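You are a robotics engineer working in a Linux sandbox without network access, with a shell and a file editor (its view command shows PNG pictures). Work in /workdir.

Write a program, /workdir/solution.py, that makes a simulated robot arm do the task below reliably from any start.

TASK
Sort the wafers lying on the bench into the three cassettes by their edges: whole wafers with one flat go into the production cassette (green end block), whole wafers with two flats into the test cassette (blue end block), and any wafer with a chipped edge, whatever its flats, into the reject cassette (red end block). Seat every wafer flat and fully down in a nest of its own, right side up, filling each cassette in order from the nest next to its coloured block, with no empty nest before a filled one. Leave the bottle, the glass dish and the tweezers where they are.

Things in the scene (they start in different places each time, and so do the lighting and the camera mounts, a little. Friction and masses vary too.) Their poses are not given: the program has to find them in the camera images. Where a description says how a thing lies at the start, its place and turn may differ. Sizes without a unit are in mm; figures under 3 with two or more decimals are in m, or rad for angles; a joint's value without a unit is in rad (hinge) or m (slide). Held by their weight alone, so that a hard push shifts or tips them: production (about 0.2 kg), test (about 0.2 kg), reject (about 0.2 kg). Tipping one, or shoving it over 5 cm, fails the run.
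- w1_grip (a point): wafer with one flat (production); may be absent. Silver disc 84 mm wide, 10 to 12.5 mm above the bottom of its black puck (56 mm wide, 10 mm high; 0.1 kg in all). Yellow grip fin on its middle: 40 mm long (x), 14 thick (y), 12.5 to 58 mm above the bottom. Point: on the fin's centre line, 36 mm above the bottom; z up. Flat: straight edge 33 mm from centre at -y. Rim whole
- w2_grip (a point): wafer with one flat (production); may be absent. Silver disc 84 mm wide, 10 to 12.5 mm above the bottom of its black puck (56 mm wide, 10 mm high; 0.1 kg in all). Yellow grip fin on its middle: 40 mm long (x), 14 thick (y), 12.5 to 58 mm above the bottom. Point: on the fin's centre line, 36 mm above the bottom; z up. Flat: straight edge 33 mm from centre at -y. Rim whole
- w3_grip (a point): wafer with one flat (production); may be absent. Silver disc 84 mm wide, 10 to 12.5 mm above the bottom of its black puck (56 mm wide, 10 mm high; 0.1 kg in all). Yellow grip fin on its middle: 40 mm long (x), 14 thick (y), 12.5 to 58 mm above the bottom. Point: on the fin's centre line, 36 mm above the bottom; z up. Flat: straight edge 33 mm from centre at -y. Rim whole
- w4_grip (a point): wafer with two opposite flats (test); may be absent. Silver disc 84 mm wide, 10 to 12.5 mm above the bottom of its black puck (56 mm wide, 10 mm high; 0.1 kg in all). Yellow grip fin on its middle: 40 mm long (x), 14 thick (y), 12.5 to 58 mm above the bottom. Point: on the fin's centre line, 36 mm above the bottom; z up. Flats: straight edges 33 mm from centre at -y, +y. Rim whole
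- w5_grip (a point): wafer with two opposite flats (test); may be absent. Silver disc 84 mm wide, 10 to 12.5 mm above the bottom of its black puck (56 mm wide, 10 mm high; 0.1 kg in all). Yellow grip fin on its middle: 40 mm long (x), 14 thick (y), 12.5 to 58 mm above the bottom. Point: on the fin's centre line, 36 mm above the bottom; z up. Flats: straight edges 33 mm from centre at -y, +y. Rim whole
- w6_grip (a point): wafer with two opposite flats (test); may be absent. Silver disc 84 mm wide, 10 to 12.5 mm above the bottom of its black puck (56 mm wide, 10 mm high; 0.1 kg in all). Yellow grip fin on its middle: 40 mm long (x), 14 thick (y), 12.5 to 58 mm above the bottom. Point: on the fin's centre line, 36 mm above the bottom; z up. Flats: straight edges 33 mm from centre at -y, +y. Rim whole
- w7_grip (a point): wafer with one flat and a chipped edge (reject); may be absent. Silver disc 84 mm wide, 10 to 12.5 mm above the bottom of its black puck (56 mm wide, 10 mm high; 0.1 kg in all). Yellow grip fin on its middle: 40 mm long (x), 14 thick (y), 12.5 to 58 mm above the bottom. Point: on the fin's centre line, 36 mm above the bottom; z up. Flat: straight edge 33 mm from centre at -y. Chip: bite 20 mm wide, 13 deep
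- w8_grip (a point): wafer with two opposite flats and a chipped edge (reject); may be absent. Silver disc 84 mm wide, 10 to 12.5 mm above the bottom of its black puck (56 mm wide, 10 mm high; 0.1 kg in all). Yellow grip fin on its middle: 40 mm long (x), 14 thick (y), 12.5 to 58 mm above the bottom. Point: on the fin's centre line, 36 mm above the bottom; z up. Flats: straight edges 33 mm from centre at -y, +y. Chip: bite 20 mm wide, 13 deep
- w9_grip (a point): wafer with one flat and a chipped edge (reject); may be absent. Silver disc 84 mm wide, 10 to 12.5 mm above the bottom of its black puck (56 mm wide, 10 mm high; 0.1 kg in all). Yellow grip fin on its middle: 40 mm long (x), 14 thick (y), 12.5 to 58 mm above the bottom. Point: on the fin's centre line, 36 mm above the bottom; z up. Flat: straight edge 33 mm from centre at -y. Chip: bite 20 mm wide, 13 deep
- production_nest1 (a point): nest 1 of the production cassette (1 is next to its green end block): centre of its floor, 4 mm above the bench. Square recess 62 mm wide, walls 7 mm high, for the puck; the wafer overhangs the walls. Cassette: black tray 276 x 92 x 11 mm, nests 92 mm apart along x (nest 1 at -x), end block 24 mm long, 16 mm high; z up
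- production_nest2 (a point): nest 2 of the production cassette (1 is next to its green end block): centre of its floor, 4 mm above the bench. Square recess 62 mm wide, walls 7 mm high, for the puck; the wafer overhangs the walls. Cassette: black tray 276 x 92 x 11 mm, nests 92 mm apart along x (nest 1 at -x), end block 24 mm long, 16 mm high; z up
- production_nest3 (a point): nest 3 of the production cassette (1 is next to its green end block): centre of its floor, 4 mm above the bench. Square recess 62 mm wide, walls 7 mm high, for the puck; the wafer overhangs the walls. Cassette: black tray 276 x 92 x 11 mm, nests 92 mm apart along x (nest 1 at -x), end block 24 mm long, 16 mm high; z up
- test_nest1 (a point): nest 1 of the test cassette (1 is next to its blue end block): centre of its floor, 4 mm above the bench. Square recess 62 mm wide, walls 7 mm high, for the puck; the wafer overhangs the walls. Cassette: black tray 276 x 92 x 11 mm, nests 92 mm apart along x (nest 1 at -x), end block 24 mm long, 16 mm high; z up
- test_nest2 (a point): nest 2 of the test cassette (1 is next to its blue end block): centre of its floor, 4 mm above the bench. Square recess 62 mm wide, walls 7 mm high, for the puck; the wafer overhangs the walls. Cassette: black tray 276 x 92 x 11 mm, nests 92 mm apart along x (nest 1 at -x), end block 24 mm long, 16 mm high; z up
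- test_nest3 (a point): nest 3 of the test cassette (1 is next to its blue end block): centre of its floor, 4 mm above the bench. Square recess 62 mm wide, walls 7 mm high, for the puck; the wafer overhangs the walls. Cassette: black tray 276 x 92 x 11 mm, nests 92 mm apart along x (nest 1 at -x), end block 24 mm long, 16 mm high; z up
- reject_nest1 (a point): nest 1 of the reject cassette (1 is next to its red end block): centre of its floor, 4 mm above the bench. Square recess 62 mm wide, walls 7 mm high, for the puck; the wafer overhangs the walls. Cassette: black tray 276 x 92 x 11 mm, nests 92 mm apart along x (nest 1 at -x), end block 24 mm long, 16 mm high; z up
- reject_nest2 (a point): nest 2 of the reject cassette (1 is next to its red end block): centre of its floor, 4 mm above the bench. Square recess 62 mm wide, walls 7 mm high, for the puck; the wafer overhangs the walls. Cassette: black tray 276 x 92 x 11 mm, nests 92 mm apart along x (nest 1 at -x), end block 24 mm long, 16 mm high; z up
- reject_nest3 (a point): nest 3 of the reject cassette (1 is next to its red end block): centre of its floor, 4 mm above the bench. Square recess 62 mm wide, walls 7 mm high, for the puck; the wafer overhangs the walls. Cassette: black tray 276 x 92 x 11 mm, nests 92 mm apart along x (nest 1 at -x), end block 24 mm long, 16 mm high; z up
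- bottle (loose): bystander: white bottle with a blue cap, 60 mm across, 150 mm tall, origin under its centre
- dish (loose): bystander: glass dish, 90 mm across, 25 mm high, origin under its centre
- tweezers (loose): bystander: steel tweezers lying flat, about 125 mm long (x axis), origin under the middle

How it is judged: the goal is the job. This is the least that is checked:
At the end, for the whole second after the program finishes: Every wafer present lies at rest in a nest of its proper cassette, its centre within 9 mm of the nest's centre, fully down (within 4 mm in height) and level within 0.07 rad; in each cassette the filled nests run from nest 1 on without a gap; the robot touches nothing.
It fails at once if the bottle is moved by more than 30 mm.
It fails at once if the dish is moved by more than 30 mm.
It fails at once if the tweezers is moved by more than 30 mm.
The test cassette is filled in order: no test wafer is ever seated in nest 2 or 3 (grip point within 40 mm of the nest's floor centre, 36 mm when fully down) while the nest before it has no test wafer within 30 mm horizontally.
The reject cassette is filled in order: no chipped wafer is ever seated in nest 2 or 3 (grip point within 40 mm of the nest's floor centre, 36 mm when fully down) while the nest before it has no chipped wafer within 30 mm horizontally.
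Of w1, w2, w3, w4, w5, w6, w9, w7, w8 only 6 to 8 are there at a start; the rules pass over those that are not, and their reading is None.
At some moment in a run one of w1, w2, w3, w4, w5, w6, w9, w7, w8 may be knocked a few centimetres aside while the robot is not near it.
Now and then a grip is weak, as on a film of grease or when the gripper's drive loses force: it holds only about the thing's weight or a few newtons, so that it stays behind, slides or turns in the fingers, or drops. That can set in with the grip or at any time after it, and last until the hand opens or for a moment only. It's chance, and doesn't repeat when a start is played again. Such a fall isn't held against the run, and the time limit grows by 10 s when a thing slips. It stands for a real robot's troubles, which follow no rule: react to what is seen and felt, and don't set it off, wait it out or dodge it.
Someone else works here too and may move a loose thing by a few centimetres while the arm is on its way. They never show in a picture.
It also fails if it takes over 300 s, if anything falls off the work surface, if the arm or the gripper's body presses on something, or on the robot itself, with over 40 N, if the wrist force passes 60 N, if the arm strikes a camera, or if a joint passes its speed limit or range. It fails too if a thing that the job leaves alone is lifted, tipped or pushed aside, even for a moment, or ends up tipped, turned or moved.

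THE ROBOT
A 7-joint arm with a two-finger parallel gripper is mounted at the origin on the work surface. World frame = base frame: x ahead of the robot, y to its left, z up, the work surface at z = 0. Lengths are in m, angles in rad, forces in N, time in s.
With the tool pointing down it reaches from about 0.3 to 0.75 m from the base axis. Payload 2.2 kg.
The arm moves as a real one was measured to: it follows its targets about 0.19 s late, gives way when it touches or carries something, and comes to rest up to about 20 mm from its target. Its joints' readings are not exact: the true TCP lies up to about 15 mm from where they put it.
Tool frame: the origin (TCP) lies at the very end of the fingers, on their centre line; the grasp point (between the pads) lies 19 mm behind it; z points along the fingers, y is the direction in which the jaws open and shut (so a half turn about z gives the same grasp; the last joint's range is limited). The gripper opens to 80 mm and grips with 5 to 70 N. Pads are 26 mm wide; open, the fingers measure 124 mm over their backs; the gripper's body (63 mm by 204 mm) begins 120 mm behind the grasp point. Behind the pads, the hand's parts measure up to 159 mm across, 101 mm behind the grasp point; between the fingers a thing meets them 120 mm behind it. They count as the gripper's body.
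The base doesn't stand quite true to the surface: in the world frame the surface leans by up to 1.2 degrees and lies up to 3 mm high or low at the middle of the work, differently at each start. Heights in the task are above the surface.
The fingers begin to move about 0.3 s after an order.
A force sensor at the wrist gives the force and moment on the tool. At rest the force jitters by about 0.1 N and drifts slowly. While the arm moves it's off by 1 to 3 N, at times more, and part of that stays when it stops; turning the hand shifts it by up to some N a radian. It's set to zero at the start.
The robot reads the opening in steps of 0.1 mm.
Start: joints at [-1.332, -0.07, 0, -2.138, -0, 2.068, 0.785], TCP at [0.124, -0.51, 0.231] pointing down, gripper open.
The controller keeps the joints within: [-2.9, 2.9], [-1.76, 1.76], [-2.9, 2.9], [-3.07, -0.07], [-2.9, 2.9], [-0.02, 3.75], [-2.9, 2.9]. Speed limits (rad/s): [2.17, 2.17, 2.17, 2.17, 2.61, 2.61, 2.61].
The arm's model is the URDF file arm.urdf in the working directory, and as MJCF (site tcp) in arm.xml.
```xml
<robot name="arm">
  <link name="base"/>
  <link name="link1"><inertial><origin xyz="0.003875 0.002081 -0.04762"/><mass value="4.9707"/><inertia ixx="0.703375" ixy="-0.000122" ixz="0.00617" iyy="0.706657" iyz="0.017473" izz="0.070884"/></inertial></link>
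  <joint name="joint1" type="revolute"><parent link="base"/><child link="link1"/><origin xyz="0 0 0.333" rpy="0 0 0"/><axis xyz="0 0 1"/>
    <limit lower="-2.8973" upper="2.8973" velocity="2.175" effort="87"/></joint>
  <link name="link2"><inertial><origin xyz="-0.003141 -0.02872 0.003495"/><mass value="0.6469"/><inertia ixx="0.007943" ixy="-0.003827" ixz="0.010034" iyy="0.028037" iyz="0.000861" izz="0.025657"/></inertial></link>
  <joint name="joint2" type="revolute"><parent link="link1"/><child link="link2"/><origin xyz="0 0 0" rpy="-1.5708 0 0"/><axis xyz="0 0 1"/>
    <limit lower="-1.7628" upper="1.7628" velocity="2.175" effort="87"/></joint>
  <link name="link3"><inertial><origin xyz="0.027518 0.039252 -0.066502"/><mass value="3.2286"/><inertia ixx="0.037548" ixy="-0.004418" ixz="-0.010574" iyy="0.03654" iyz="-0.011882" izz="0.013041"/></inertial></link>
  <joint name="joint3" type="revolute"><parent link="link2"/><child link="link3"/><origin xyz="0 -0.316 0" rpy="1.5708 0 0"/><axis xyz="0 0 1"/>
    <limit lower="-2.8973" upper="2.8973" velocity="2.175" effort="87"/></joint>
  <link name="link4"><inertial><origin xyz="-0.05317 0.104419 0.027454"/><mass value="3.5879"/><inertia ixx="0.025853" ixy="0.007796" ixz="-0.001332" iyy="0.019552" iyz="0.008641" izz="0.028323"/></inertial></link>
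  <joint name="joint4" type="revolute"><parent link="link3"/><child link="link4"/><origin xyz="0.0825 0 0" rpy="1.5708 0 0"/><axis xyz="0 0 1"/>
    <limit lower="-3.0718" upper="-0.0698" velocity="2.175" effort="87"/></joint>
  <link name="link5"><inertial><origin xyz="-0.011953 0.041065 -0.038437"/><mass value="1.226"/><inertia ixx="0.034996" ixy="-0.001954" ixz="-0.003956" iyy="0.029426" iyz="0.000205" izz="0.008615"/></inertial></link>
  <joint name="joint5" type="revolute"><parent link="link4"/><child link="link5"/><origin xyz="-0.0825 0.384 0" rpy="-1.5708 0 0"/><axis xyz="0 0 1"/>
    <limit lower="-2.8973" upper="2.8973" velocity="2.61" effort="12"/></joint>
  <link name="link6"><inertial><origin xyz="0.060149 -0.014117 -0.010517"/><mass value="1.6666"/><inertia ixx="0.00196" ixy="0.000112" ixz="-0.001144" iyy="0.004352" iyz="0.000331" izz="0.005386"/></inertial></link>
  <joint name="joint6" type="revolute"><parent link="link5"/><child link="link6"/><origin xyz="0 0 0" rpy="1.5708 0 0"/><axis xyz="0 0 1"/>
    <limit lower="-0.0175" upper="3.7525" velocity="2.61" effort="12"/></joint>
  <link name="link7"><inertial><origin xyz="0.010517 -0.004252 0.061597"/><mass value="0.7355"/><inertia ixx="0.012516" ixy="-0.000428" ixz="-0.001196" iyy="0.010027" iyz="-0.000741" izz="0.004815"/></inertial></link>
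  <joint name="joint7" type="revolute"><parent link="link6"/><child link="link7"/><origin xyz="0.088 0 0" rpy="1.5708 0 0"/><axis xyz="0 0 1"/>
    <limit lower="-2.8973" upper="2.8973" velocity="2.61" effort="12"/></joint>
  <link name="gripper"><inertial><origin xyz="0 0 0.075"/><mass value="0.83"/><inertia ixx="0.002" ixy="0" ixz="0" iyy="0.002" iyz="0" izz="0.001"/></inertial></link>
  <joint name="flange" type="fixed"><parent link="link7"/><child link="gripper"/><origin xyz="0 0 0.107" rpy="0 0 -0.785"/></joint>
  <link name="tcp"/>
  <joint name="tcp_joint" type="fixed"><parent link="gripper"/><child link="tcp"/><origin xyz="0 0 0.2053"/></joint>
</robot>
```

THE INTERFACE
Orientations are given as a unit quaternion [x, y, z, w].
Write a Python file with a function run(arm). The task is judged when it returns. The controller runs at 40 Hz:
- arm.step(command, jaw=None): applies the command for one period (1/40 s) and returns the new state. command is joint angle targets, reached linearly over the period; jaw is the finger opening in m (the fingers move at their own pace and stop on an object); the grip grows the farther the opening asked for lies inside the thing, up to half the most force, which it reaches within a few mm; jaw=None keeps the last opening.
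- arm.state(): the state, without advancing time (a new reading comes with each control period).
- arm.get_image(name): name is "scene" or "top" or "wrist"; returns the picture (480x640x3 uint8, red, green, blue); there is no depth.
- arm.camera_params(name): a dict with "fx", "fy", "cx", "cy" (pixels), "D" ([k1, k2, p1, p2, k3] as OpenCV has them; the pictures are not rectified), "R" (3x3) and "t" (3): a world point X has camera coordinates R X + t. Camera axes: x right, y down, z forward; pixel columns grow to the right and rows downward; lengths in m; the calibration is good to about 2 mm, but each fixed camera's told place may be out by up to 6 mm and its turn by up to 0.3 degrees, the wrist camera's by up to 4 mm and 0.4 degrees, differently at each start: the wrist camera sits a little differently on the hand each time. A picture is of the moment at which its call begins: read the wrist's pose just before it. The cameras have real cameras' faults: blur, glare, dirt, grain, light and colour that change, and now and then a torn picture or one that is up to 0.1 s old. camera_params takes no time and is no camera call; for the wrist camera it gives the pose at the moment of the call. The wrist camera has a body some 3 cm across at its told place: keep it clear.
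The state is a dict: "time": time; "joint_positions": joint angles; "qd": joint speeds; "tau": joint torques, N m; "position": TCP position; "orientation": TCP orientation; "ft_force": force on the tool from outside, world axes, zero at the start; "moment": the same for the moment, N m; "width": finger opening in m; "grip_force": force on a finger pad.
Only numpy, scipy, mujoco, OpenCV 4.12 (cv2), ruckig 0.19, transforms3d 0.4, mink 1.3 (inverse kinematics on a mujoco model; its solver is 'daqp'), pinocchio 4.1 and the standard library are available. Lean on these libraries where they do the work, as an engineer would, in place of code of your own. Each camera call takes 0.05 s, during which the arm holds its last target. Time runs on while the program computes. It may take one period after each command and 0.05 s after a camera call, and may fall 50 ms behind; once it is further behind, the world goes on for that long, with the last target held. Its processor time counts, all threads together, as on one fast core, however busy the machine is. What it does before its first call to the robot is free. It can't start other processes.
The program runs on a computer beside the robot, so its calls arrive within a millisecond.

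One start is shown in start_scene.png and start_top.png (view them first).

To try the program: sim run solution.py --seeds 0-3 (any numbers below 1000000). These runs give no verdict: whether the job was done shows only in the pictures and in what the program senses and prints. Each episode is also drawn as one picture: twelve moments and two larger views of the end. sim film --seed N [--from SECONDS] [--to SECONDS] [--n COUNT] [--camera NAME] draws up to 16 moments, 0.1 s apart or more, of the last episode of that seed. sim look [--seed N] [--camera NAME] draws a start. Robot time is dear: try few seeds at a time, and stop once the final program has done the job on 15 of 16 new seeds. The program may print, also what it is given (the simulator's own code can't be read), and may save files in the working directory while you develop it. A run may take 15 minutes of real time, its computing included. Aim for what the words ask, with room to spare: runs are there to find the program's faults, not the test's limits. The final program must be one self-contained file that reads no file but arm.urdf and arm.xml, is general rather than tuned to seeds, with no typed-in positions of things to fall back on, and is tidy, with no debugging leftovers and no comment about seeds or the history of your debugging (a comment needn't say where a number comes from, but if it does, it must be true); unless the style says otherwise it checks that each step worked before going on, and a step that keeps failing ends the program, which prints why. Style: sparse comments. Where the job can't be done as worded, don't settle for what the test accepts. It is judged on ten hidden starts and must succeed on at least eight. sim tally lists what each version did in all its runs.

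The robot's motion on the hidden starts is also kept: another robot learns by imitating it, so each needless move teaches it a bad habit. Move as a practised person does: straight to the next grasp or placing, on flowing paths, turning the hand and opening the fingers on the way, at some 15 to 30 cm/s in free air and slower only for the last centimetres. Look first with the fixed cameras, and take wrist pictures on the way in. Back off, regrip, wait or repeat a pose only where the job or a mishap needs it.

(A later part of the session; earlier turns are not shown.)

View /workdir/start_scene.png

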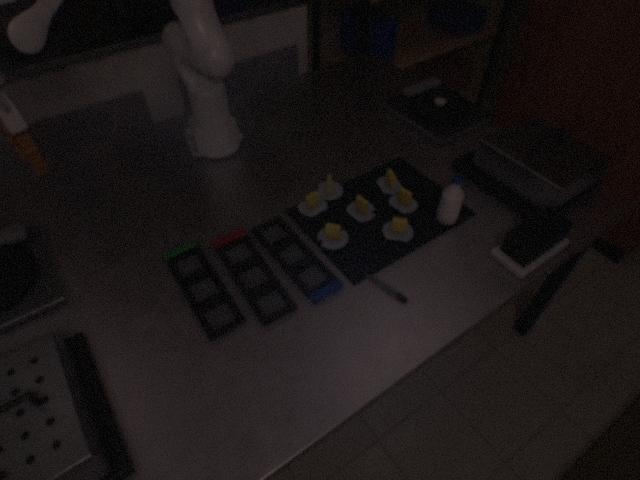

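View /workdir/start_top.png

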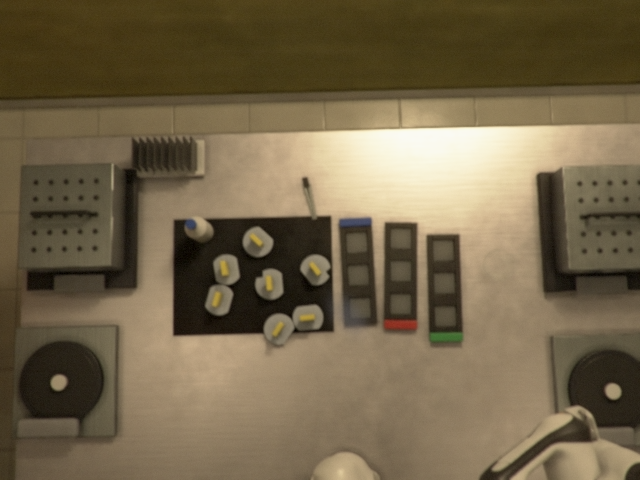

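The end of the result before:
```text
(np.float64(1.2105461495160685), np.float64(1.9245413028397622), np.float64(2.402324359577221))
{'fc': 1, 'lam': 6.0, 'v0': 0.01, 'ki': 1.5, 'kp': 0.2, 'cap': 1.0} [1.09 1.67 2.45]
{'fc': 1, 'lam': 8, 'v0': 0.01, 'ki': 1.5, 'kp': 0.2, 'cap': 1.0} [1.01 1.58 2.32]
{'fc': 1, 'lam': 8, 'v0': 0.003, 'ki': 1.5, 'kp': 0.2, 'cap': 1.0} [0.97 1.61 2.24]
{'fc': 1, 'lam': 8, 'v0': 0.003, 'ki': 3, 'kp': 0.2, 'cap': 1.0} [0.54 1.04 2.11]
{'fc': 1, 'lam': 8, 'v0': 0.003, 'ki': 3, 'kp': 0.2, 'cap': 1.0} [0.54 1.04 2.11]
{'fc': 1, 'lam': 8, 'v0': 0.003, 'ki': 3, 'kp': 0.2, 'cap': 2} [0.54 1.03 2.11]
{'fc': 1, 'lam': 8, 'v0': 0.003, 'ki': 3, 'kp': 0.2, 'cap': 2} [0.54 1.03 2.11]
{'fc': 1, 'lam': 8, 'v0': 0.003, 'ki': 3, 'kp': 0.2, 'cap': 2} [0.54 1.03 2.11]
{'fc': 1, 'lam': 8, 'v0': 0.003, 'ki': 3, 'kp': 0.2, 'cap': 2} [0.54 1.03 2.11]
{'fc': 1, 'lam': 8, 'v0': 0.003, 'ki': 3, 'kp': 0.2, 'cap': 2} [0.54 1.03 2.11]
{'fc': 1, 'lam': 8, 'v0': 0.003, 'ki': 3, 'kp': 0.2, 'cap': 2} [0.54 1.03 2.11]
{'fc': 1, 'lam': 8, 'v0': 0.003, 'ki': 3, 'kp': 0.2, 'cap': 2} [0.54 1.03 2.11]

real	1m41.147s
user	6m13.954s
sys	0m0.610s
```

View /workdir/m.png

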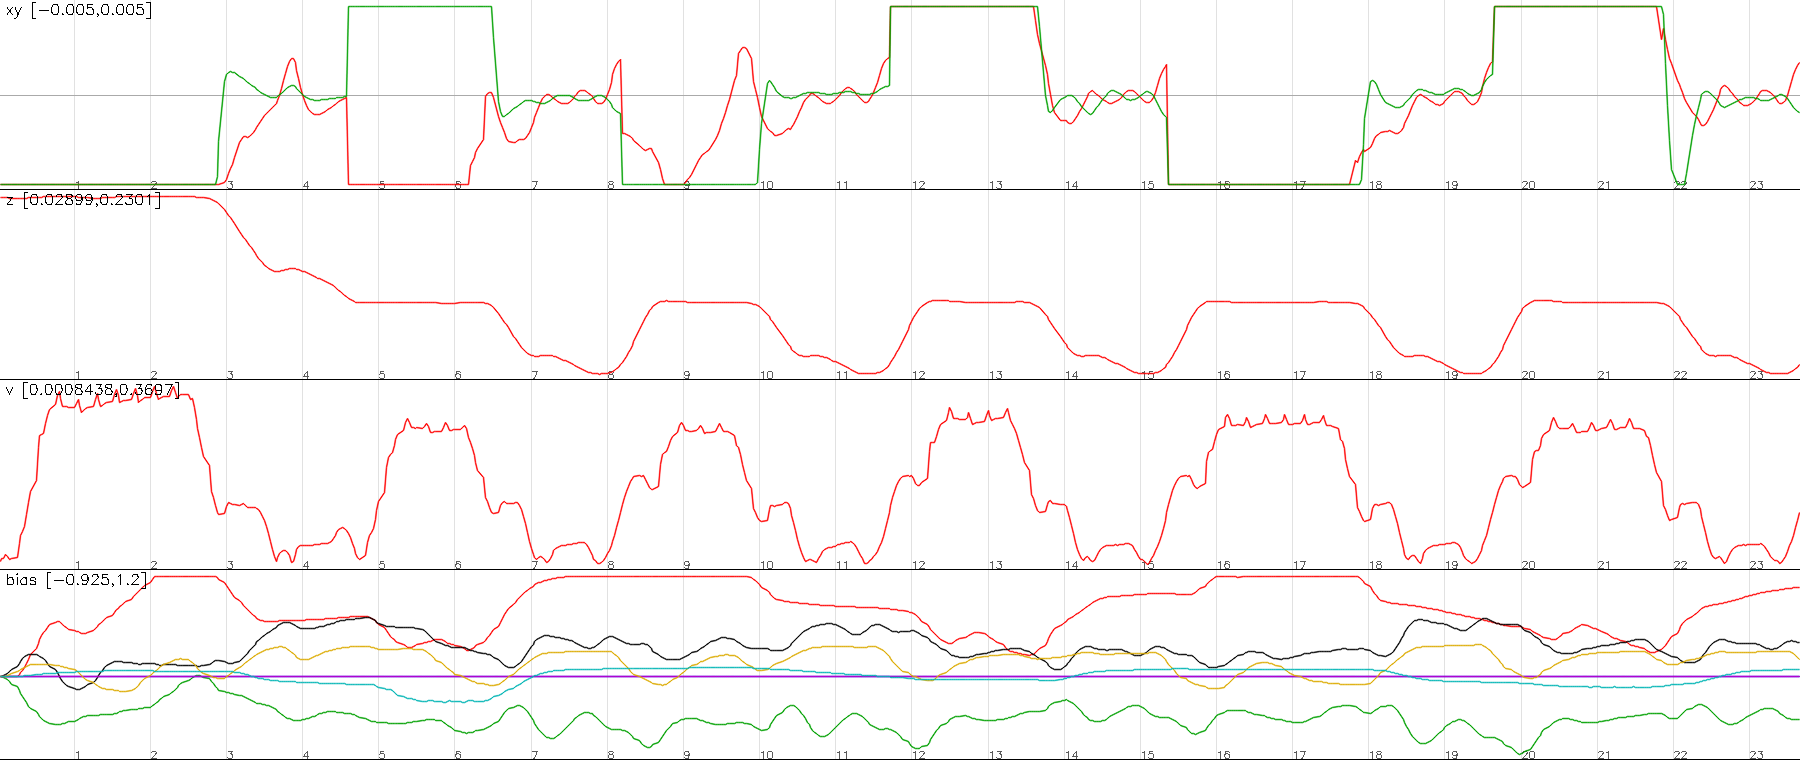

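```bash
cd /workdir; python3 - <<'E'
s=open('src/d_motion.py').read()
s=s.replace("    P = dict(fc=0.85, lam=6.0, v0=0.01, ki=1.5, kp=0.2, cap=1.0)\n","").replace("        P = self.P\n","")
s=s.replace("-P['cap'] * self.FRICTION, P['cap'] * self.FRICTION","-self.FRICTION, self.FRICTION").replace("P['ki']","3.0").replace("P['kp']","0.2").replace("P['fc']","0.9").replace("P['lam']","8.0").replace("P['v0']","0.006").replace("1.5 * self.FRICTION","2.5 * self.FRICTION").replace("[0.24, 0.28, 1.3","[0.19, 0.26, 1.3")
open('src/d_motion.py','w').write(s)
E
cat > src/b_const.py <<'E'
RADIUS, FLAT, DISC_TOP = 0.042, 0.033, 0.0125
FIN_X, FIN_Y, FIN_TOP = 0.020, 0.007, 0.058
CHIP_WIDTH, CHIP_DEPTH = 0.020, 0.013
TRAY_X, TRAY_Y, TRAY_TOP = 0.138, 0.046, 0.011
PITCH, RECESS, FLOOR = 0.092, 0.031, 0.004
BLOCK_LENGTH, BLOCK_TOP = 0.024, 0.016
BOTTLE_TOP = 0.150

E
cat > src/e_vision.py <<'E'

class View:
    """A picture with its camera; for the wrist camera also the hand's pose and motion."""

    def __init__(self, image, params):
        self.image = image
        self.K = np.array([[params["fx"], 0, params["cx"]], [0, params["fy"], params["cy"]], [0, 0, 1.0]])
        self.D = np.asarray(params["D"], float)
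        self.R = np.asarray(params["R"], float)
        self.eye = -self.R.T @ np.asarray(params["t"], float)
        self.rgb = cv2.GaussianBlur(image.astype(np.float32), (0, 0), 0.8)
        opponent = np.array([[1 / 3, 1 / 3, 1 / 3], [1, -1, 0], [0.5, 0.5, -1]])
        self.colour = cv2.transform(cv2.log(self.rgb + 40), opponent)
        self.hidden = np.full(image.shape[:2], 255, np.uint8)
        self.hidden[6:-6, 6:-6] = 0
        self.tcp, self.hand, self.velocity, self.spin = self.eye, self.R.T, np.zeros(3), 0.0

    def attach(self, tcp, hand, velocity, spin, width):
        self.tcp, self.hand, self.velocity, self.spin = tcp, hand, velocity, spin
        finger = np.array([(side * x, width / 2 + y, z) for side in (-1, 1) for x, y, z in FINGER])
        for side in (-1, 1):
            self.cover(self.hidden, tcp + finger * [1, side, 1] @ hand.T, 8)

    def cover(self, mask, points, margin):
        if np.min((points - self.eye) @ self.R[2]) > 0.03:
            hull = cv2.convexHull(np.clip(self.project(points), -2000, 2000).astype(np.int32))
            cv2.fillConvexPoly(mask, hull, 255)
            cv2.polylines(mask, [hull], True, 255, 2 * margin)

    def project(self, points):
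        local = (points.reshape(-1, 3) - self.eye) @ self.R.T
        # The lens model folds back far outside the picture, so such points are kept at its fringe.
        flat = np.clip(local[:, :2] / np.maximum(local[:, 2:], 1e-3), [-1.3, -1.0], [1.3, 1.0])
        pixels = cv2.projectPoints(np.c_[flat, np.ones(len(flat))], np.zeros(3), np.zeros(3), self.K, self.D)[0]
        return pixels.reshape(points.shape[:-1] + (2,))

    def on_plane(self, pixels, z):
        pixels = np.asarray(pixels, float)
        flat = cv2.undistortPoints(pixels.reshape(-1, 1, 2), self.K, self.D)[:, 0]
        rays = np.c_[flat, np.ones(len(flat))] @ self.R
        return (self.eye + rays * (z - self.eye[2]) / rays[:, 2:]).reshape(pixels.shape[:-1] + (3,))


FINGER = [(0.012, 0, 0), (0.016, 0.016, -0.035), (0.019, 0.027, -0.065), (0.022, 0.027, -0.125), (0.022, 0, -0.125)]

# Edge points with tangents and outward directions. Polarity: +1 lighter inside, -1 darker, 0 either.
Edges = namedtuple("Edges", "points along out polarity")
Blob = namedtuple("Blob", "xy yaw length width contrast light")


def sample(image, pixels):
    grid = pixels.astype(np.float32).reshape(-1, pixels.shape[-2], 2)
    values = cv2.remap(image, grid, None, cv2.INTER_LINEAR, borderMode=cv2.BORDER_REPLICATE)
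    return values.reshape(pixels.shape[:-1] + image.shape[2:])


def join(*parts):
    return Edges(*map(np.concatenate, zip(*parts)))


def only(edges, keep):
    return Edges(*(field[keep] for field in edges))


def line(centre, out, half, count, polarity=0):
    along = np.array([-out[1], out[0], 0.0])
    points = np.asarray(centre) + np.linspace(-half, half, count)[:, None] * along
    return Edges(points, np.tile(along, (count, 1)), np.tile(np.asarray(out, float), (count, 1)), np.full(count, polarity))


def turned(edges, angles):
    turns = np.array([rot_z(a).T for a in angles])
    return Edges(*((field @ turns).reshape(-1, 3) for field in edges[:3]), np.tile(edges.polarity, len(turns)))


def sides(half_x, half_y):
    """Outward direction, distance and half length of a rectangle's sides."""
    return [(np.array([x, y, 0.0]), half_x if x else half_y, half_y if x else half_x)
            for x, y in ((1, 0), (-1, 0), (0, 1), (0, -1))]


class Pose:
    """A rigid pose, with the covariance of a shift and of a turn about its origin."""

    def __init__(self, p, R, cov=None):
        self.p, self.R, self.cov = np.asarray(p, float), R, cov

    def __call__(self, points):
        return self.p + np.asarray(points) @ self.R.T

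    def moved(self, delta):
        return Pose(self.p + delta[:3], Rotation.from_rotvec(delta[3:6]).as_matrix() @ self.R, self.cov)

    def doubted(self, xy, z, tilt, yaw):
        return Pose(self.p, self.R, np.diag(np.square([xy, xy, z, tilt, tilt, yaw])))

    def carried(self, p, R):
        both = np.kron(np.eye(2), R)
        return Pose(p + R @ self.p, R @ self.R, both @ self.cov @ both.T)


class Scan:
    """Edge strength in a picture along the normals of a model's edges."""

    def __init__(self, view, hidden, pose, edges, reach):
        points = pose(edges.points)
        pixels, along, out = view.project(points + 1e-3 * np.array([0 * points, edges.along, edges.out]) @ pose.R.T)
        along = (along - pixels) / (np.linalg.norm(along - pixels, axis=1, keepdims=True) + 1e-9)
        normal = along[:, ::-1] * [1, -1]
        normal *= np.sign(np.sum(normal * (out - pixels), axis=1, keepdims=True))
        on_top = edges.points[:, 2] > FIN_TOP - 0.002
        self.seen = np.where(on_top, sample(view.hidden, pixels), sample(hidden, pixels)) == 0

        self.reach = reach
        across = pixels[:, None] + np.arange(-reach - 4, reach + 5)[:, None] * normal[:, None]
        colour = sum(sample(view.colour, across + shift * along[:, None]) for shift in (-1.5, 0, 1.5)) / 3
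        slope = (colour[:, :-2] - colour[:, 2:]) / 2
        polarity = edges.polarity[:, None]
        slope = np.where(polarity == 0, np.sqrt(np.einsum("ijk,ijk->ij", slope, slope)),
                         np.maximum(0, polarity * slope[..., 0]))
        self.slope = slope[:, 3:-3]
        crisp = np.maximum(0, self.slope - (slope[:, :-6] + slope[:, 6:]) / 2) ** 2
        self.strength = crisp / (crisp + 0.015 ** 2)

        local = (points - view.eye) @ view.R.T
        pull = np.c_[normal, -np.sum(normal * local[:, :2], axis=1) / local[:, 2]] * view.K[0, 0] / local[:, 2:] @ view.R
        self.jacobian = np.c_[pull, np.cross(points - pose.p, pull)]

    def support(self):
        """Strength of the edge at each model point; nan where it is hidden."""
        return np.where(self.seen, self.strength.max(axis=1), np.nan)

    def offsets(self):
        """Pixels from each model point to the edge next to it, and that edge's strength."""
        steps, rows = np.arange(-self.reach, self.reach + 1), np.arange(len(self.slope))
        k = 1 + np.argmax((self.slope * self.strength * np.exp(-(steps / self.reach) ** 2))[:, 1:-1], axis=1)
        before, peak, after = (self.slope[rows, k + i] for i in (-1, 0, 1))
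        fraction = np.clip((after - before) / (2 * np.maximum(2 * peak - before - after, 1e-6)), -1, 1)
        return steps[k] + fraction, self.strength[rows, k] * self.seen


def seen_mean(values, axis=None, least=1):
    count = np.sum(~np.isnan(values), axis=axis)
    return np.where(count >= least, np.nansum(values, axis=axis) / np.maximum(count, 1), np.nan)


def search(view, hidden, pose, edges, span, heights=(0,), turns=(0,)):
    """The pose on a grid around the given one at which most of the model's edges are met."""
    scale = view.K[0, 0] / (view.eye[2] - pose.p[2])
    shifts = np.linspace(-span, span, 2 * int(span * scale / 2.5) + 3)
    grid = np.stack(np.meshgrid(shifts, shifts, heights, 0, 0, turns), axis=-1).reshape(-1, 6)
    scan = Scan(view, hidden, pose, edges, int(1.5 * span * scale) + 6)
    if scan.seen.sum() < 12:
        return pose
    strength = uniform_filter1d(scan.strength[scan.seen], 3, axis=1)
    index = np.clip(grid @ scan.jacobian[scan.seen].T + scan.reach + 0.5, 0, 2 * scan.reach).astype(int)
    score = strength[np.arange(len(strength)), index].mean(axis=1)
    return pose.moved(grid[np.argmax(score - 0.02 * np.sum(grid[:, :3] ** 2, axis=1) / span ** 2)])


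def refine(view, hidden, prior, start, edges, moving=True):
    """Fits the model to the picture's edges. Gives the updated prior, the pose as it appears, and the share met.

    A picture may be a little old; its age is a seventh unknown.
    """
    drift = moving * np.r_[view.velocity + view.spin * np.cross(UP, start.p - view.tcp), view.spin * UP]
    spread = prior.cov + np.outer(drift, drift) * 0.05 ** 2
    information, pose = np.linalg.inv(spread), start
    for reach in (6, 4, 3):
        scan = Scan(view, hidden, pose, edges, reach)
        offsets, strength = scan.offsets()
        gap = np.r_[pose.p - prior.p, Rotation.from_matrix(pose.R @ prior.R.T).as_rotvec()]
        delta = np.zeros(6)
        for tolerance in (reach / 2, reach / 3, reach / 4):
            weight = 0.5 * strength / (1 + ((offsets - scan.jacobian @ delta) / tolerance) ** 2) ** 2
            normal = scan.jacobian.T * weight @ scan.jacobian + information
            delta = np.linalg.solve(normal, scan.jacobian.T @ (weight * offsets) - information @ gap)
        pose = pose.moved(delta)
    gain = prior.cov @ information
    updated = prior.moved(gain @ (gap + delta))
    updated.cov = prior.cov - gain @ (spread - np.linalg.inv(normal)) @ gain.T
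    met = strength * (np.abs(offsets - scan.jacobian @ delta) < 1.5)
    return updated, pose, met.sum() / max(scan.seen.sum(), 30)


ANGLES = np.radians(np.arange(0, 360, 5))
RIM = turned(line([RADIUS, 0, DISC_TOP], [1, 0, 0], 0, 1), ANGLES)
FLATS = {side: line([0, side * FLAT, DISC_TOP], [0, side, 0], 0.02, 10) for side in (-1, 1)}
CUT = {side: side * RIM.points[:, 1] > FLAT - 0.001 for side in (-1, 1)}
FIN = join(*(line(out * far + FIN_TOP * UP, out, half - 0.004, int(half / 0.003)) for out, far, half in sides(FIN_X, FIN_Y)))
FIN_BOX = np.array(list(product((-FIN_X, FIN_X), (-FIN_Y, FIN_Y), (DISC_TOP, FIN_TOP))))
BITE = join(*(line([RADIUS - CHIP_DEPTH / 2, side * CHIP_WIDTH / 4, DISC_TOP],
                   np.array([CHIP_WIDTH / 2, -side * CHIP_DEPTH, 0]) / np.hypot(CHIP_WIDTH / 2, CHIP_DEPTH), 0.0045, 4)
              for side in (-1, 1)))
EVERY_FIN, EVERY_FLAT, EVERY_BITE = turned(FIN, ANGLES[:36]), turned(FLATS[1], ANGLES), turned(BITE, ANGLES)


def hide_wafers(view, poses):
    hidden = view.hidden.copy()
    for pose in poses:
        view.cover(hidden, pose(RIM.points[::4]), 7)
        view.cover(hidden, pose(FIN_BOX), 7)
    return hidden


def hide_fin(view, hidden, pose):
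    hidden = hidden.copy()
    view.cover(hidden, pose(FIN_BOX), 3)
    return hidden


def tray_edges(pose, eye):
    """A cassette's outline and its light nest floors, as they are seen from the eye."""
    eye, parts = (eye - pose.p) @ pose.R, []
    block = np.array([-TRAY_X - BLOCK_LENGTH / 2, 0, 0])
    for centre, half_x, top, joined in ((0 * block, TRAY_X, TRAY_TOP, -1), (block, BLOCK_LENGTH / 2, BLOCK_TOP, 1)):
        for out, far, half in sides(half_x, TRAY_Y):
            middle = centre + out * far
            if out[0] != joined or joined > 0:
                z = top if (eye - middle) @ out < 0 else TRAY_TOP * (out[0] == joined)
                parts.append(line(middle + z * UP, out, half - 0.005, int(half / 0.0045)))
    for nest, (out, far, half) in product((-PITCH, 0, PITCH), sides(RECESS, RECESS)):
        middle = np.array([nest, 0, 0]) + out * far
        overhung = (eye - middle) @ out / eye[2] * (TRAY_TOP - FLOOR) > PAD_GAP
        edge = middle + TRAY_TOP * UP if overhung else middle - PAD_GAP * out + FLOOR * UP
        parts.append(line(edge, out, half - 0.007, 8, polarity=1))
    return join(*parts)


PAD_GAP = 0.002


def blobs(view, rgb, contrast, width, floor, z, scale=1):
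    """Patches narrower than width pixels that stand out, measured on the plane at height z."""
    peak = cv2.morphologyEx(contrast, cv2.MORPH_TOPHAT, np.ones((width, width), np.uint8))
    _, labels, stats, _ = cv2.connectedComponentsWithStats((peak > floor).astype(np.uint8))
    found = []
    for i in 1 + np.flatnonzero(stats[1:, 4] >= 20):
        x, y, w, h, _ = stats[i]
        patch = peak[y:y + h, x:x + w] * (labels[y:y + h, x:x + w] == i)
        v, u = np.nonzero(patch > 0.5 * patch.max())
        if len(u) >= 12:
            points = view.on_plane(scale * np.c_[u + x, v + y], z)[:, :2]
            xy = np.average(points, axis=0, weights=patch[v, u])
            if xy[0] > 0.1 and 0.22 < np.hypot(*xy) < 0.92:
                spread, axes = np.linalg.eigh(np.cov(points.T))
                found.append(Blob(xy, np.arctan2(axes[1, 1], axes[0, 1]), *np.sqrt(12 * np.abs(spread[::-1])),
                                  patch.max(), rgb[v + y, u + x].mean(axis=0)))
    return found


def balanced(view):
    """The top picture in units of the bench's colour."""
    x, y = np.meshgrid(np.linspace(0.25, 0.8, 20), np.linspace(-0.5, 0.5, 30))
    bench = sample(view.rgb, view.project(np.dstack([x, y, 0 * x]))).reshape(-1, 3)
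    order = np.argsort(bench.sum(axis=1))
    return cv2.transform(view.rgb, np.diag(1 / (1 + np.median(bench[order[210:450]], axis=0))))


def find_fins(view, rgb):
    r, g, b = cv2.split(rgb)
    found = [f for f in blobs(view, rgb, np.minimum(r, g) - b, 11, 0.12, 0.052)
             if 0.025 < f.length < 0.058 and 0.009 < f.width < 0.03 and f.light[1] > 0.5 and f.light[0] > f.light[2]]
    strongest = max((f.contrast for f in found), default=0)
    return [f for f in found if f.contrast > max(0.16, 0.35 * strongest)]


def find_bottle(view, rgb):
    r, g, b = cv2.split(rgb)
    caps = [c for c in blobs(view, rgb, b - np.maximum(r, g), 17, 0.15, BOTTLE_TOP)
            if c.length < 0.042 and c.width > 0.016 and c.light[2] > 1.4 * c.light[0]]
    return max(caps, key=lambda c: c.light[2] - c.light[0]).xy if caps else None


def find_cassette(view, rgb, channel, hidden):
    """The pose of the cassette whose end block has this colour, or None."""
    planes = list(cv2.split(rgb))
    own = planes.pop(channel)
    blocks = [b for b in blobs(view, rgb, own - np.maximum(*planes), 17, 0.1, BLOCK_TOP)
              if 0.055 < b.length < 0.115 and 0.01 < b.width < 0.04]
    if not blocks:
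        return None
    block = max(blocks, key=lambda b: b.contrast * b.light[channel] / b.light.sum())
    fits = []
    for yaw in (block.yaw - np.pi / 2, block.yaw + np.pi / 2):
        guess = Pose([*block.xy, 0] + rot_z(yaw)[:, 0] * (TRAY_X + BLOCK_LENGTH / 2), rot_z(yaw)).doubted(0.02, 1e-3, 1e-3, 0.1)
        edges = tray_edges(guess, view.eye)
        start = search(view, hidden, guess, edges, 0.015, turns=np.linspace(-0.1, 0.1, 9))
        fits.append(refine(view, hidden, guess, start, edges))
    pose, _, met = max(fits, key=lambda fit: fit[2])
    return pose if met > 0.4 else None


def fins_near_hand(view, z):
    rgb = view.rgb[::2, ::2]
    r, g, b = cv2.split(rgb)
    yellow = (np.minimum(r, g) - b) / (np.maximum(r, g) + 25)
    yellow[view.hidden[::2, ::2] > 0] = np.median(yellow)
    return [f.xy for f in blobs(view, rgb, yellow, 45, 0.14, z + 0.045, 2) if 0.02 < f.length < 0.1 and 0.007 < f.width < 0.06]


def aged(pose, before, view):
    """Widens a pose's doubt: the errors of the joint readings and of the camera mount move with the hand."""
    travel = np.linalg.norm(view.tcp - before.tcp)
    turn = Rotation.from_matrix(view.hand @ before.hand.T).magnitude()
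    shift, tilt = 0.0003 + 0.025 * travel + 0.005 * turn, 0.001 + 0.02 * travel + 0.01 * turn
    return Pose(pose.p, pose.R, pose.cov + pose.doubted(shift, shift, tilt, tilt).cov)


class Wafer:
    def __init__(self, pose):
        self.pose = pose
        self.last_view = None
        self.upset = False
        self.tries = 0
        self.forget_edge()

    def forget_edge(self):
        self.flat = {-1: 0.0, 1: 0.0}
        self.bite, self.looks = np.zeros(len(ANGLES)), np.zeros(len(ANGLES))

    def edges(self):
        keep = ~(CUT[-1] * (self.flat[-1] >= 0) | CUT[1] * (self.flat[1] >= 0))
        return join(only(RIM, keep), FIN, *(FLATS[side] for side in (-1, 1) if self.flat[side] > 0))

    @property
    def chip_score(self):
        return np.max(self.bite / (self.looks + 0.5))

    @property
    def kind(self):
        if self.chip_score > 0.25:
            return "reject"
        return "test" if min(self.flat.values()) > 0 else "production"

    @property
    def classified(self):
        if self.chip_score > 0.4:
            return True
        rim = ~(CUT[-1] * (self.flat[-1] > 0) | CUT[1] * (self.flat[1] > 0))
        return min(map(abs, self.flat.values())) > 0.8 and self.chip_score < 0.12 and self.looks[rim].min() > 0.3

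    def match(self, view, hidden, guess, span):
        """Finds the disc near the guess, then the turn of its fin and flats."""
        pose = search(view, hidden, guess, RIM, span, heights=(-0.01, 0, 0.01))
        tilt = 0.15 if self.upset else 0.015
        _, pose, _ = refine(view, hidden, guess.doubted(0.03, 0.008, tilt, 1e-3), pose, RIM)
        fin = seen_mean(Scan(view, hidden, pose, EVERY_FIN, 2).support().reshape(36, -1), 1, 6)
        flat = seen_mean(Scan(view, hidden, pose, EVERY_FLAT, 2).support().reshape(2, 36, -1), 2, 4)
        turn = wrap(ANGLES[np.argmax(np.nan_to_num(fin) + np.nan_to_num(flat).max(axis=0))], np.pi)
        return Pose(pose.p, pose.R @ rot_z(turn)), turn

    def observe(self, view, others, radius):
        """Updates the pose and the edge evidence from a wrist picture."""
        hidden = view.hidden
        starts = [xy for xy in fins_near_hand(view, self.pose.p[2]) if apart(xy, self.pose.p) < radius
                  and all(apart(xy, o.p) > min(0.04, apart(xy, self.pose.p)) for o in others)]
        starts = sorted(starts, key=lambda xy: apart(xy, self.pose.p))[:2]
        starts.insert(0 if self.last_view else len(starts), self.pose.p[:2])
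        for xy in starts:
            start, turn = self.match(view, hidden, Pose([*xy, self.pose.p[2]], self.pose.R), 0.014)
            slack = 0.1 * np.linalg.norm(view.velocity)
            same = self.last_view and apart(start.p, self.pose.p) < 0.006 + slack and abs(turn) < 0.2
            if same:
                prior = aged(self.pose, self.last_view, view)
            else:
                prior = Pose([*start.p[:2], self.pose.p[2]], self.pose.R @ rot_z(turn))
                prior = prior.doubted(0.03, 0.008, 0.15 if self.upset else 0.015, 0.2)
            masked = hide_fin(view, hidden, start)
            pose, apparent, met = refine(view, masked, prior, start, self.edges() if same else Wafer(None).edges())
            self.dbg = (apparent, met)
            if met > 0.55:
                if abs(turn) > 0.6:
                    self.forget_edge()
                self.pose, self.last_view = pose, view
                self.inspect(view, masked, apparent)
                return True
        return False

    def inspect(self, view, hidden, pose):
        """Weighs a round rim against a flat on each side, and against a bite at each angle."""
        rim = Scan(view, hidden, pose, RIM, 2).support()
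        weight = 1 / (1 + 4 * np.linalg.norm(view.velocity[:2]))
        for side in (-1, 1):
            flat = seen_mean(Scan(view, hidden, pose, FLATS[side], 2).support(), least=4)
            round_ = seen_mean(rim[side * RIM.points[:, 1] > FLAT + 0.004], least=4)
            self.flat[side] += weight * float(np.nan_to_num(flat - round_))
            if self.flat[side] > 0:
                rim[CUT[side]] = 1
        rim = seen_mean(np.array([np.roll(rim, k) for k in range(-2, 3)]), 0, 2)
        bite = seen_mean(Scan(view, hidden, pose, EVERY_BITE, 2).support().reshape(len(ANGLES), -1), 1, 3)
        evidence = np.where(np.isnan(bite) & (rim > 0.6), 0, bite) - rim
        self.bite += weight * np.nan_to_num(evidence)
        self.looks += weight * ~np.isnan(evidence)


class Cassette:
    def __init__(self, channel, overhead):
        self.channel, self.overhead = channel, overhead
        self.pose = overhead
        self.last_view = None
        self.wafers = [None] * 3

    @staticmethod
    def nest(index):
        return np.array([(index - 1) * PITCH, 0, FLOOR])

    def seated(self, pose):
        return [Pose(pose(self.nest(i)), wafer.pose.R) for i, wafer in enumerate(self.wafers) if wafer]

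    def observe(self, view, others):
        """Updates the pose from a wrist picture; gives the pose as it appears there, or None."""
        prior = aged(self.pose, self.last_view, view) if self.last_view else self.pose.doubted(0.012, 0.006, 0.015, 0.02)
        edges = tray_edges(prior, view.eye)
        span = min(0.028, 0.004 + 2 * np.sqrt(max(prior.cov[0, 0], prior.cov[1, 1])) + 0.1 * np.linalg.norm(view.velocity))
        start = search(view, hide_wafers(view, others + self.seated(prior)), prior, edges, span)
        pose, apparent, met = refine(view, hide_wafers(view, others + self.seated(start)), prior, start, edges)
        self.dbg = (apparent, met)
        if met < 0.5:
            return None
        self.pose, self.last_view = pose, view
        return apparent

E
cat > lib.py <<'E'
exec(''.join(open(f'src/{n}.py').read() for n in('a_head','b_const','c_util','d_motion','e_vision')))
import pickle,glob,time,sys
cv2.setNumThreads(1)
np.set_printoptions(precision=2,suppress=True,linewidth=190)
M=mujoco.MjModel.from_xml_path('arm.xml');MD=mujoco.MjData(M)
def mkview(p):
    n,st,par,im=p;v=View(im,par)
    if n=='wrist':
        MD.qpos[:]=st['joint_positions'];mujoco.mj_forward(M,MD);J=np.zeros((6,7));mujoco.mj_jacSite(M,MD,J[:3],J[3:],0);tw=J@st['qd']
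        v.attach(st['position'],Rotation.from_quat(st['orientation']).as_matrix(),tw[:3],tw[5],st['width'])
    return v
def draw(v,items,txt='',k=1):
    im=(255*(v.image[...,::-1]/255)**.7).astype(np.uint8);im[cv2.morphologyEx(v.hidden,cv2.MORPH_GRADIENT,np.ones((2,2)))>0]=(255,0,255)
    im=cv2.resize(im,None,fx=k,fy=k,interpolation=cv2.INTER_CUBIC)
    for pts,c in items:
        for u in v.project(pts): cv2.circle(im,tuple((((u+.5)*k-.5)*8).astype(int)),8,c,-1,cv2.LINE_AA,3)
    cv2.putText(im,txt,(8,22),0,.6,(0,0,255),2);return im
def tile(t,n,fn='m.png'):
    t=t+[0*t[0]]*(-len(t)%n);cv2.imwrite(fn,np.vstack([np.hstack(t[i:i+n]) for i in range(0,len(t),n)]))
def ps(p): return f"{p.p*1e3} {np.degrees(p.R[:2,2])} {np.degrees(yaw_of(p.R)):.1f}"
E
cat > t1.py <<'E'
from lib import *
T=[]
for f in sorted(glob.glob('data/s??.pkl')):
  d=pickle.load(open(f,'rb'));o=[]
  for im in d['top']:
    t=time.time();v=View(im,d['top_p']);rgb=balanced(v);F=find_fins(v,rgb);B=find_bottle(v,rgb);t1=time.time();C=[find_cassette(v,rgb,c,v.hidden) for c in range(3)]
    o.append((len(F),B is not None,sum(c is not None for c in C)))
  print(f,o,'%.3f %.3f'%(t1-t,time.time()-t1))
  T.append(draw(v,[(c(tray_edges(c,v.eye).points[::3]),(0,255,255)) for c in C if c]+[(Pose([*x.xy,0],rot_z(x.yaw))(RIM.points[::9]),(0,0,255)) for x in F]+[(np.array([[*B,.15]]),(0,255,0))])[150:390,140:540])
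tile(T,4,'m2.png')
d=pickle.load(open('data/p1_181714.pkl','rb'));v=mkview(d['pics'][0]);rgb=balanced(v);f=min(find_fins(v,rgb),key=lambda f:f.xy[0])
w=Wafer(Pose([*f.xy,0],rot_z(f.yaw)));c=Cassette(0,find_cassette(v,rgb,0,v.hidden));print(ps(w.pose),ps(c.pose))
P=[p for p in d['pics'] if p[0]=='wrist'];T=[]
for i in range(14,30):
    t=time.time();v=mkview(P[i]);ok=w.observe(v,[],.07);print(i,ok,'%.2f'%w.dbg[1],ps(w.dbg[0]),np.array(list(w.flat.values())),'%.2f'%w.chip_score,w.classified,'%.3f'%(time.time()-t))
    if i in(15,21,28):T.append(draw(v,[(w.dbg[0](w.edges().points),(0,255,0))]))
for i in [3,4,5,6,7,8,9,10,11]+list(range(39,53)):
    t=time.time();v=mkview(P[i]);ok=c.observe(v,[Pose(v.tcp-.038*UP,v.hand@DOWN)]*(i>30));print(i,'%.2f'%c.dbg[1],ps(c.dbg[0]),np.sqrt(np.diag(c.pose.cov))[:3]*1e3,'%.3f'%(time.time()-t))
    if i in(7,45,49):T.append(draw(v,[(c.dbg[0](tray_edges(c.pose,v.eye).points),(0,255,0))]))
tile(T,3)
E
OMP_NUM_THREADS=1 python3 t1.py
```

View /workdir/m.png

View /workdir/m2.png

```text
data/s00.pkl [(6, True, 3), (6, True, 3), (6, True, 3)] 0.016 0.065
data/s01.pkl [(8, True, 3), (8, True, 3), (8, True, 3)] 0.015 0.056
data/s02.pkl [(8, True, 3), (8, True, 3), (8, True, 3)] 0.017 0.061
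data/s03.pkl [(9, False, 3), (9, False, 3), (9, False, 3)] 0.015 0.058
Traceback (most recent call last):
  File "/workdir/t1.py", line 9, in <module>
    T.append(draw(v,[(c(tray_edges(c,v.eye).points[::3]),(0,255,255)) for c in C if c]+[(Pose([*x.xy,0],rot_z(x.yaw))(RIM.points[::9]),(0,0,255)) for x in F]+[(np.array([[*B,.15]]),(0,255,0))])[150:390,140:540])
                                                                                                                                                                          ^^^^^^^^
TypeError: Value after * must be an iterable, not NoneType
```

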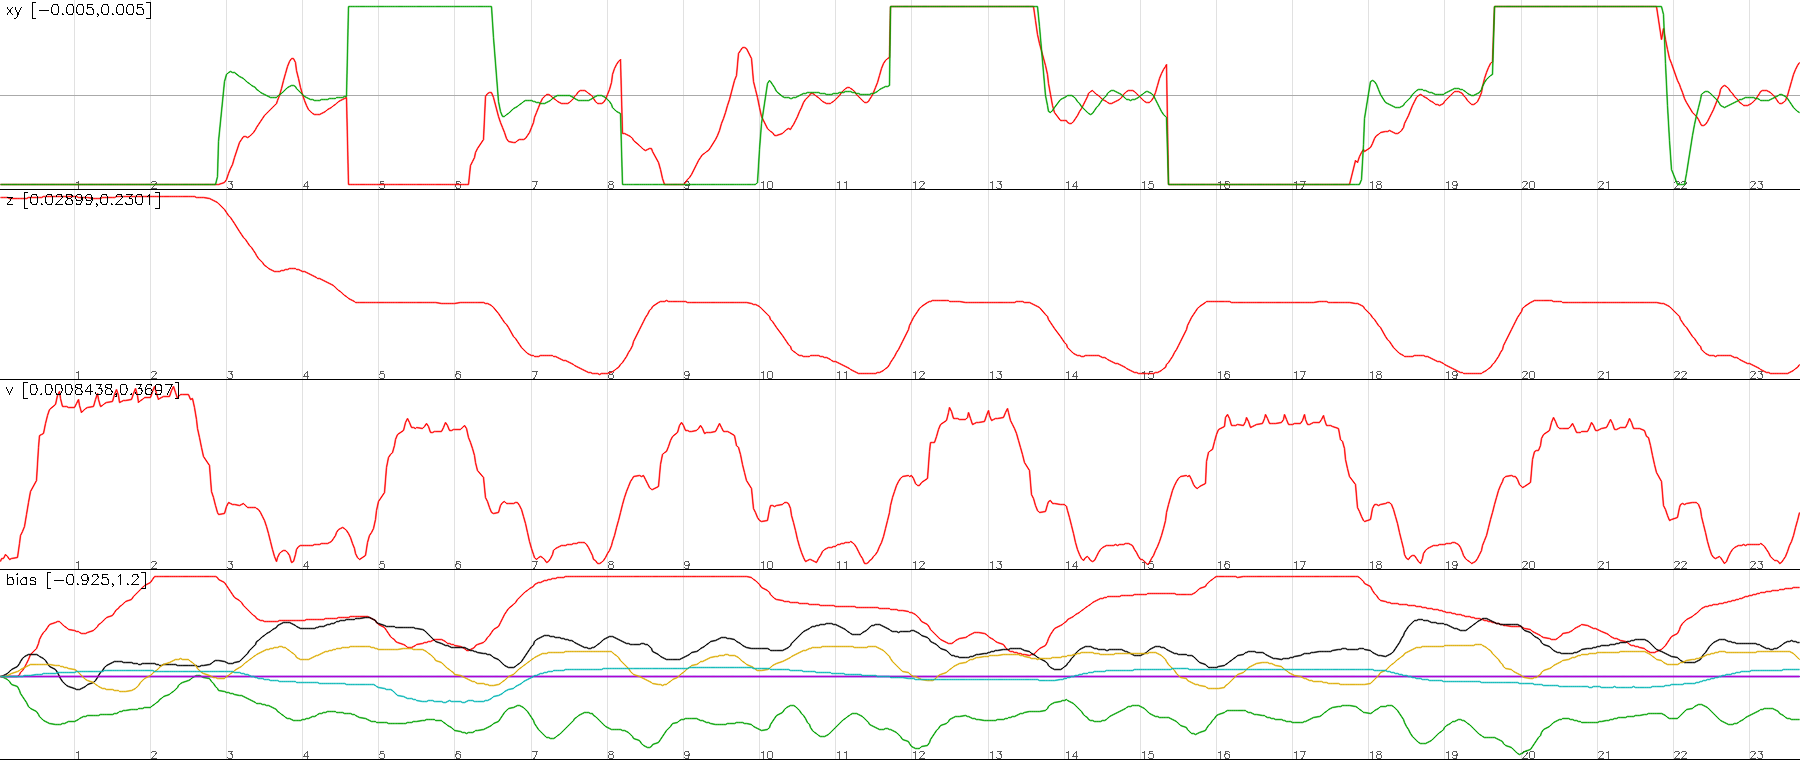

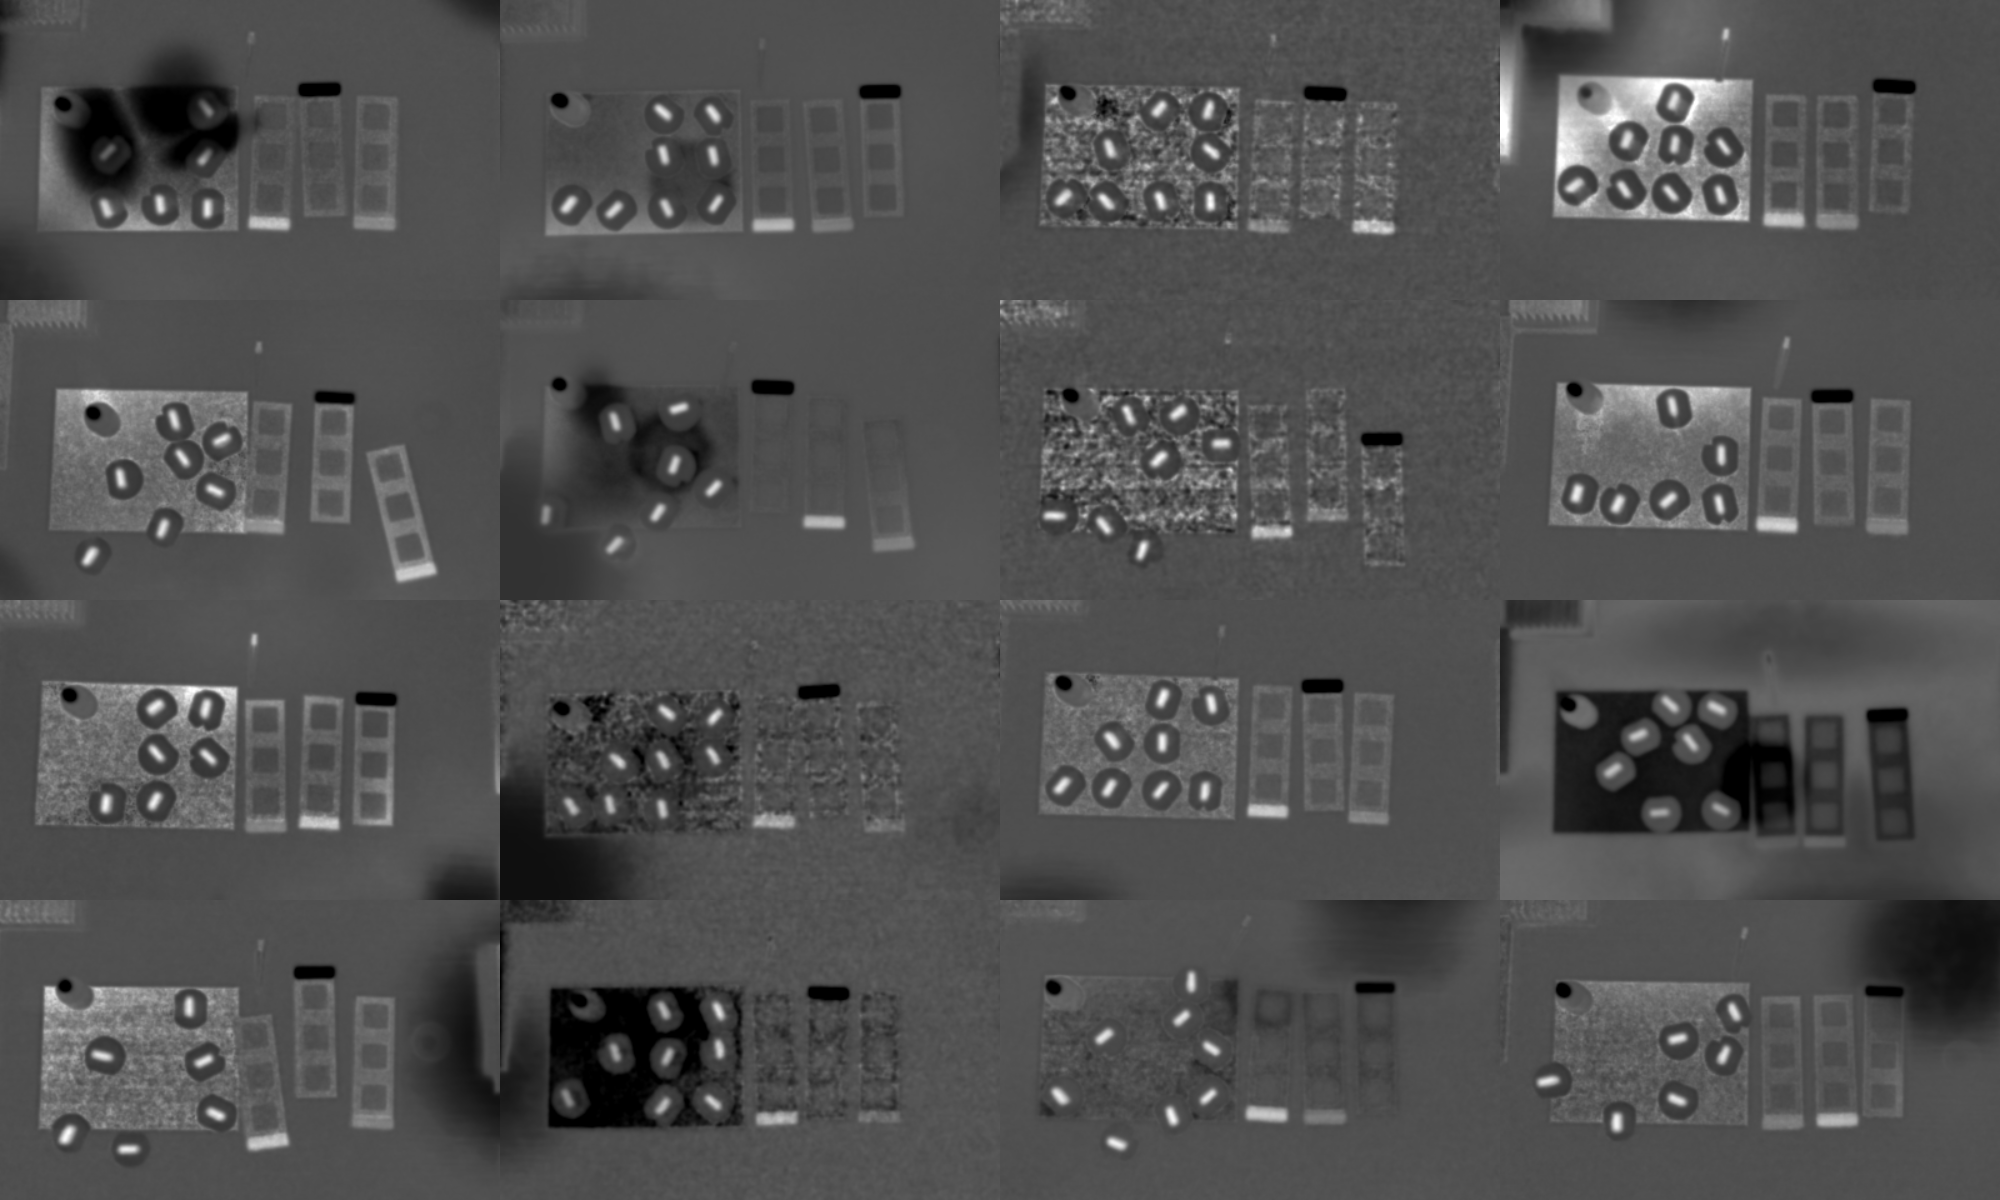

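```bash
cd /workdir; cat > t0.py <<'E'
from lib import *
for f in sorted(glob.glob('data/s??.pkl')):
    d=pickle.load(open(f,'rb'));v=View(d['top'][0],d['top_p']);rgb=balanced(v);r,g,b=cv2.split(rgb)
    print(f,*[f'{c.xy} {c.length*1e3:.0f}x{c.width*1e3:.0f} {c.contrast:.2f} {c.light} |' for c in blobs(v,rgb,b-np.maximum(r,g),13,.15,.15) if c.length<.042 and c.width>.016])
E
python3 t0.py
```

```text
data/s00.pkl [0.67 0.38] 25x20 0.39 [0.5  0.59 0.9 ] |
data/s01.pkl [0.68 0.41] 25x22 0.54 [0.5  0.63 1.02] |
data/s02.pkl [0.69 0.38] 24x21 0.63 [0.64 0.74 1.18] |
data/s03.pkl [0.66 0.37] 23x21 0.39 [1.07 1.19 1.23] | [0.41 0.  ] 32x22 0.31 [1.13 1.08 1.09] | [ 0.4  -0.11] 21x19 0.38 [0.92 0.91 0.89] |
data/s04.pkl [0.64 0.34] 24x21 0.46 [0.51 0.59 0.9 ] | [ 0.12 -0.23] 28x21 0.36 [1.71 2.06 2.39] |
data/s05.pkl [0.7 0.4] 23x21 0.52 [0.65 0.72 1.1 ] |
data/s06.pkl [0.68 0.37] 26x22 0.51 [0.46 0.53 0.86] |
data/s07.pkl [0.68 0.39] 24x21 0.53 [0.55 0.62 1.  ] |
data/s08.pkl [0.67 0.37] 23x22 0.50 [0.42 0.47 0.79] | [ 0.41 -0.1 ] 21x17 0.28 [0.8  0.8  0.78] |
data/s09.pkl [0.67 0.4 ] 26x21 0.41 [0.54 0.64 0.96] |
data/s10.pkl [0.68 0.39] 25x22 0.51 [0.45 0.56 0.91] |
data/s11.pkl [0.66 0.4 ] 24x20 0.33 [0.52 0.65 0.96] |
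data/s12.pkl [0.7  0.39] 23x20 0.41 [0.52 0.55 0.83] |
data/s13.pkl [0.68 0.37] 26x21 0.35 [0.62 0.72 1.07] |
data/s14.pkl [0.67 0.41] 25x23 0.55 [0.7  0.79 1.15] |
data/s15.pkl [0.67 0.42] 26x22 0.50 [0.45 0.54 0.9 ] | [ 0.41 -0.1 ] 23x21 0.30 [0.95 0.95 0.94] |
```

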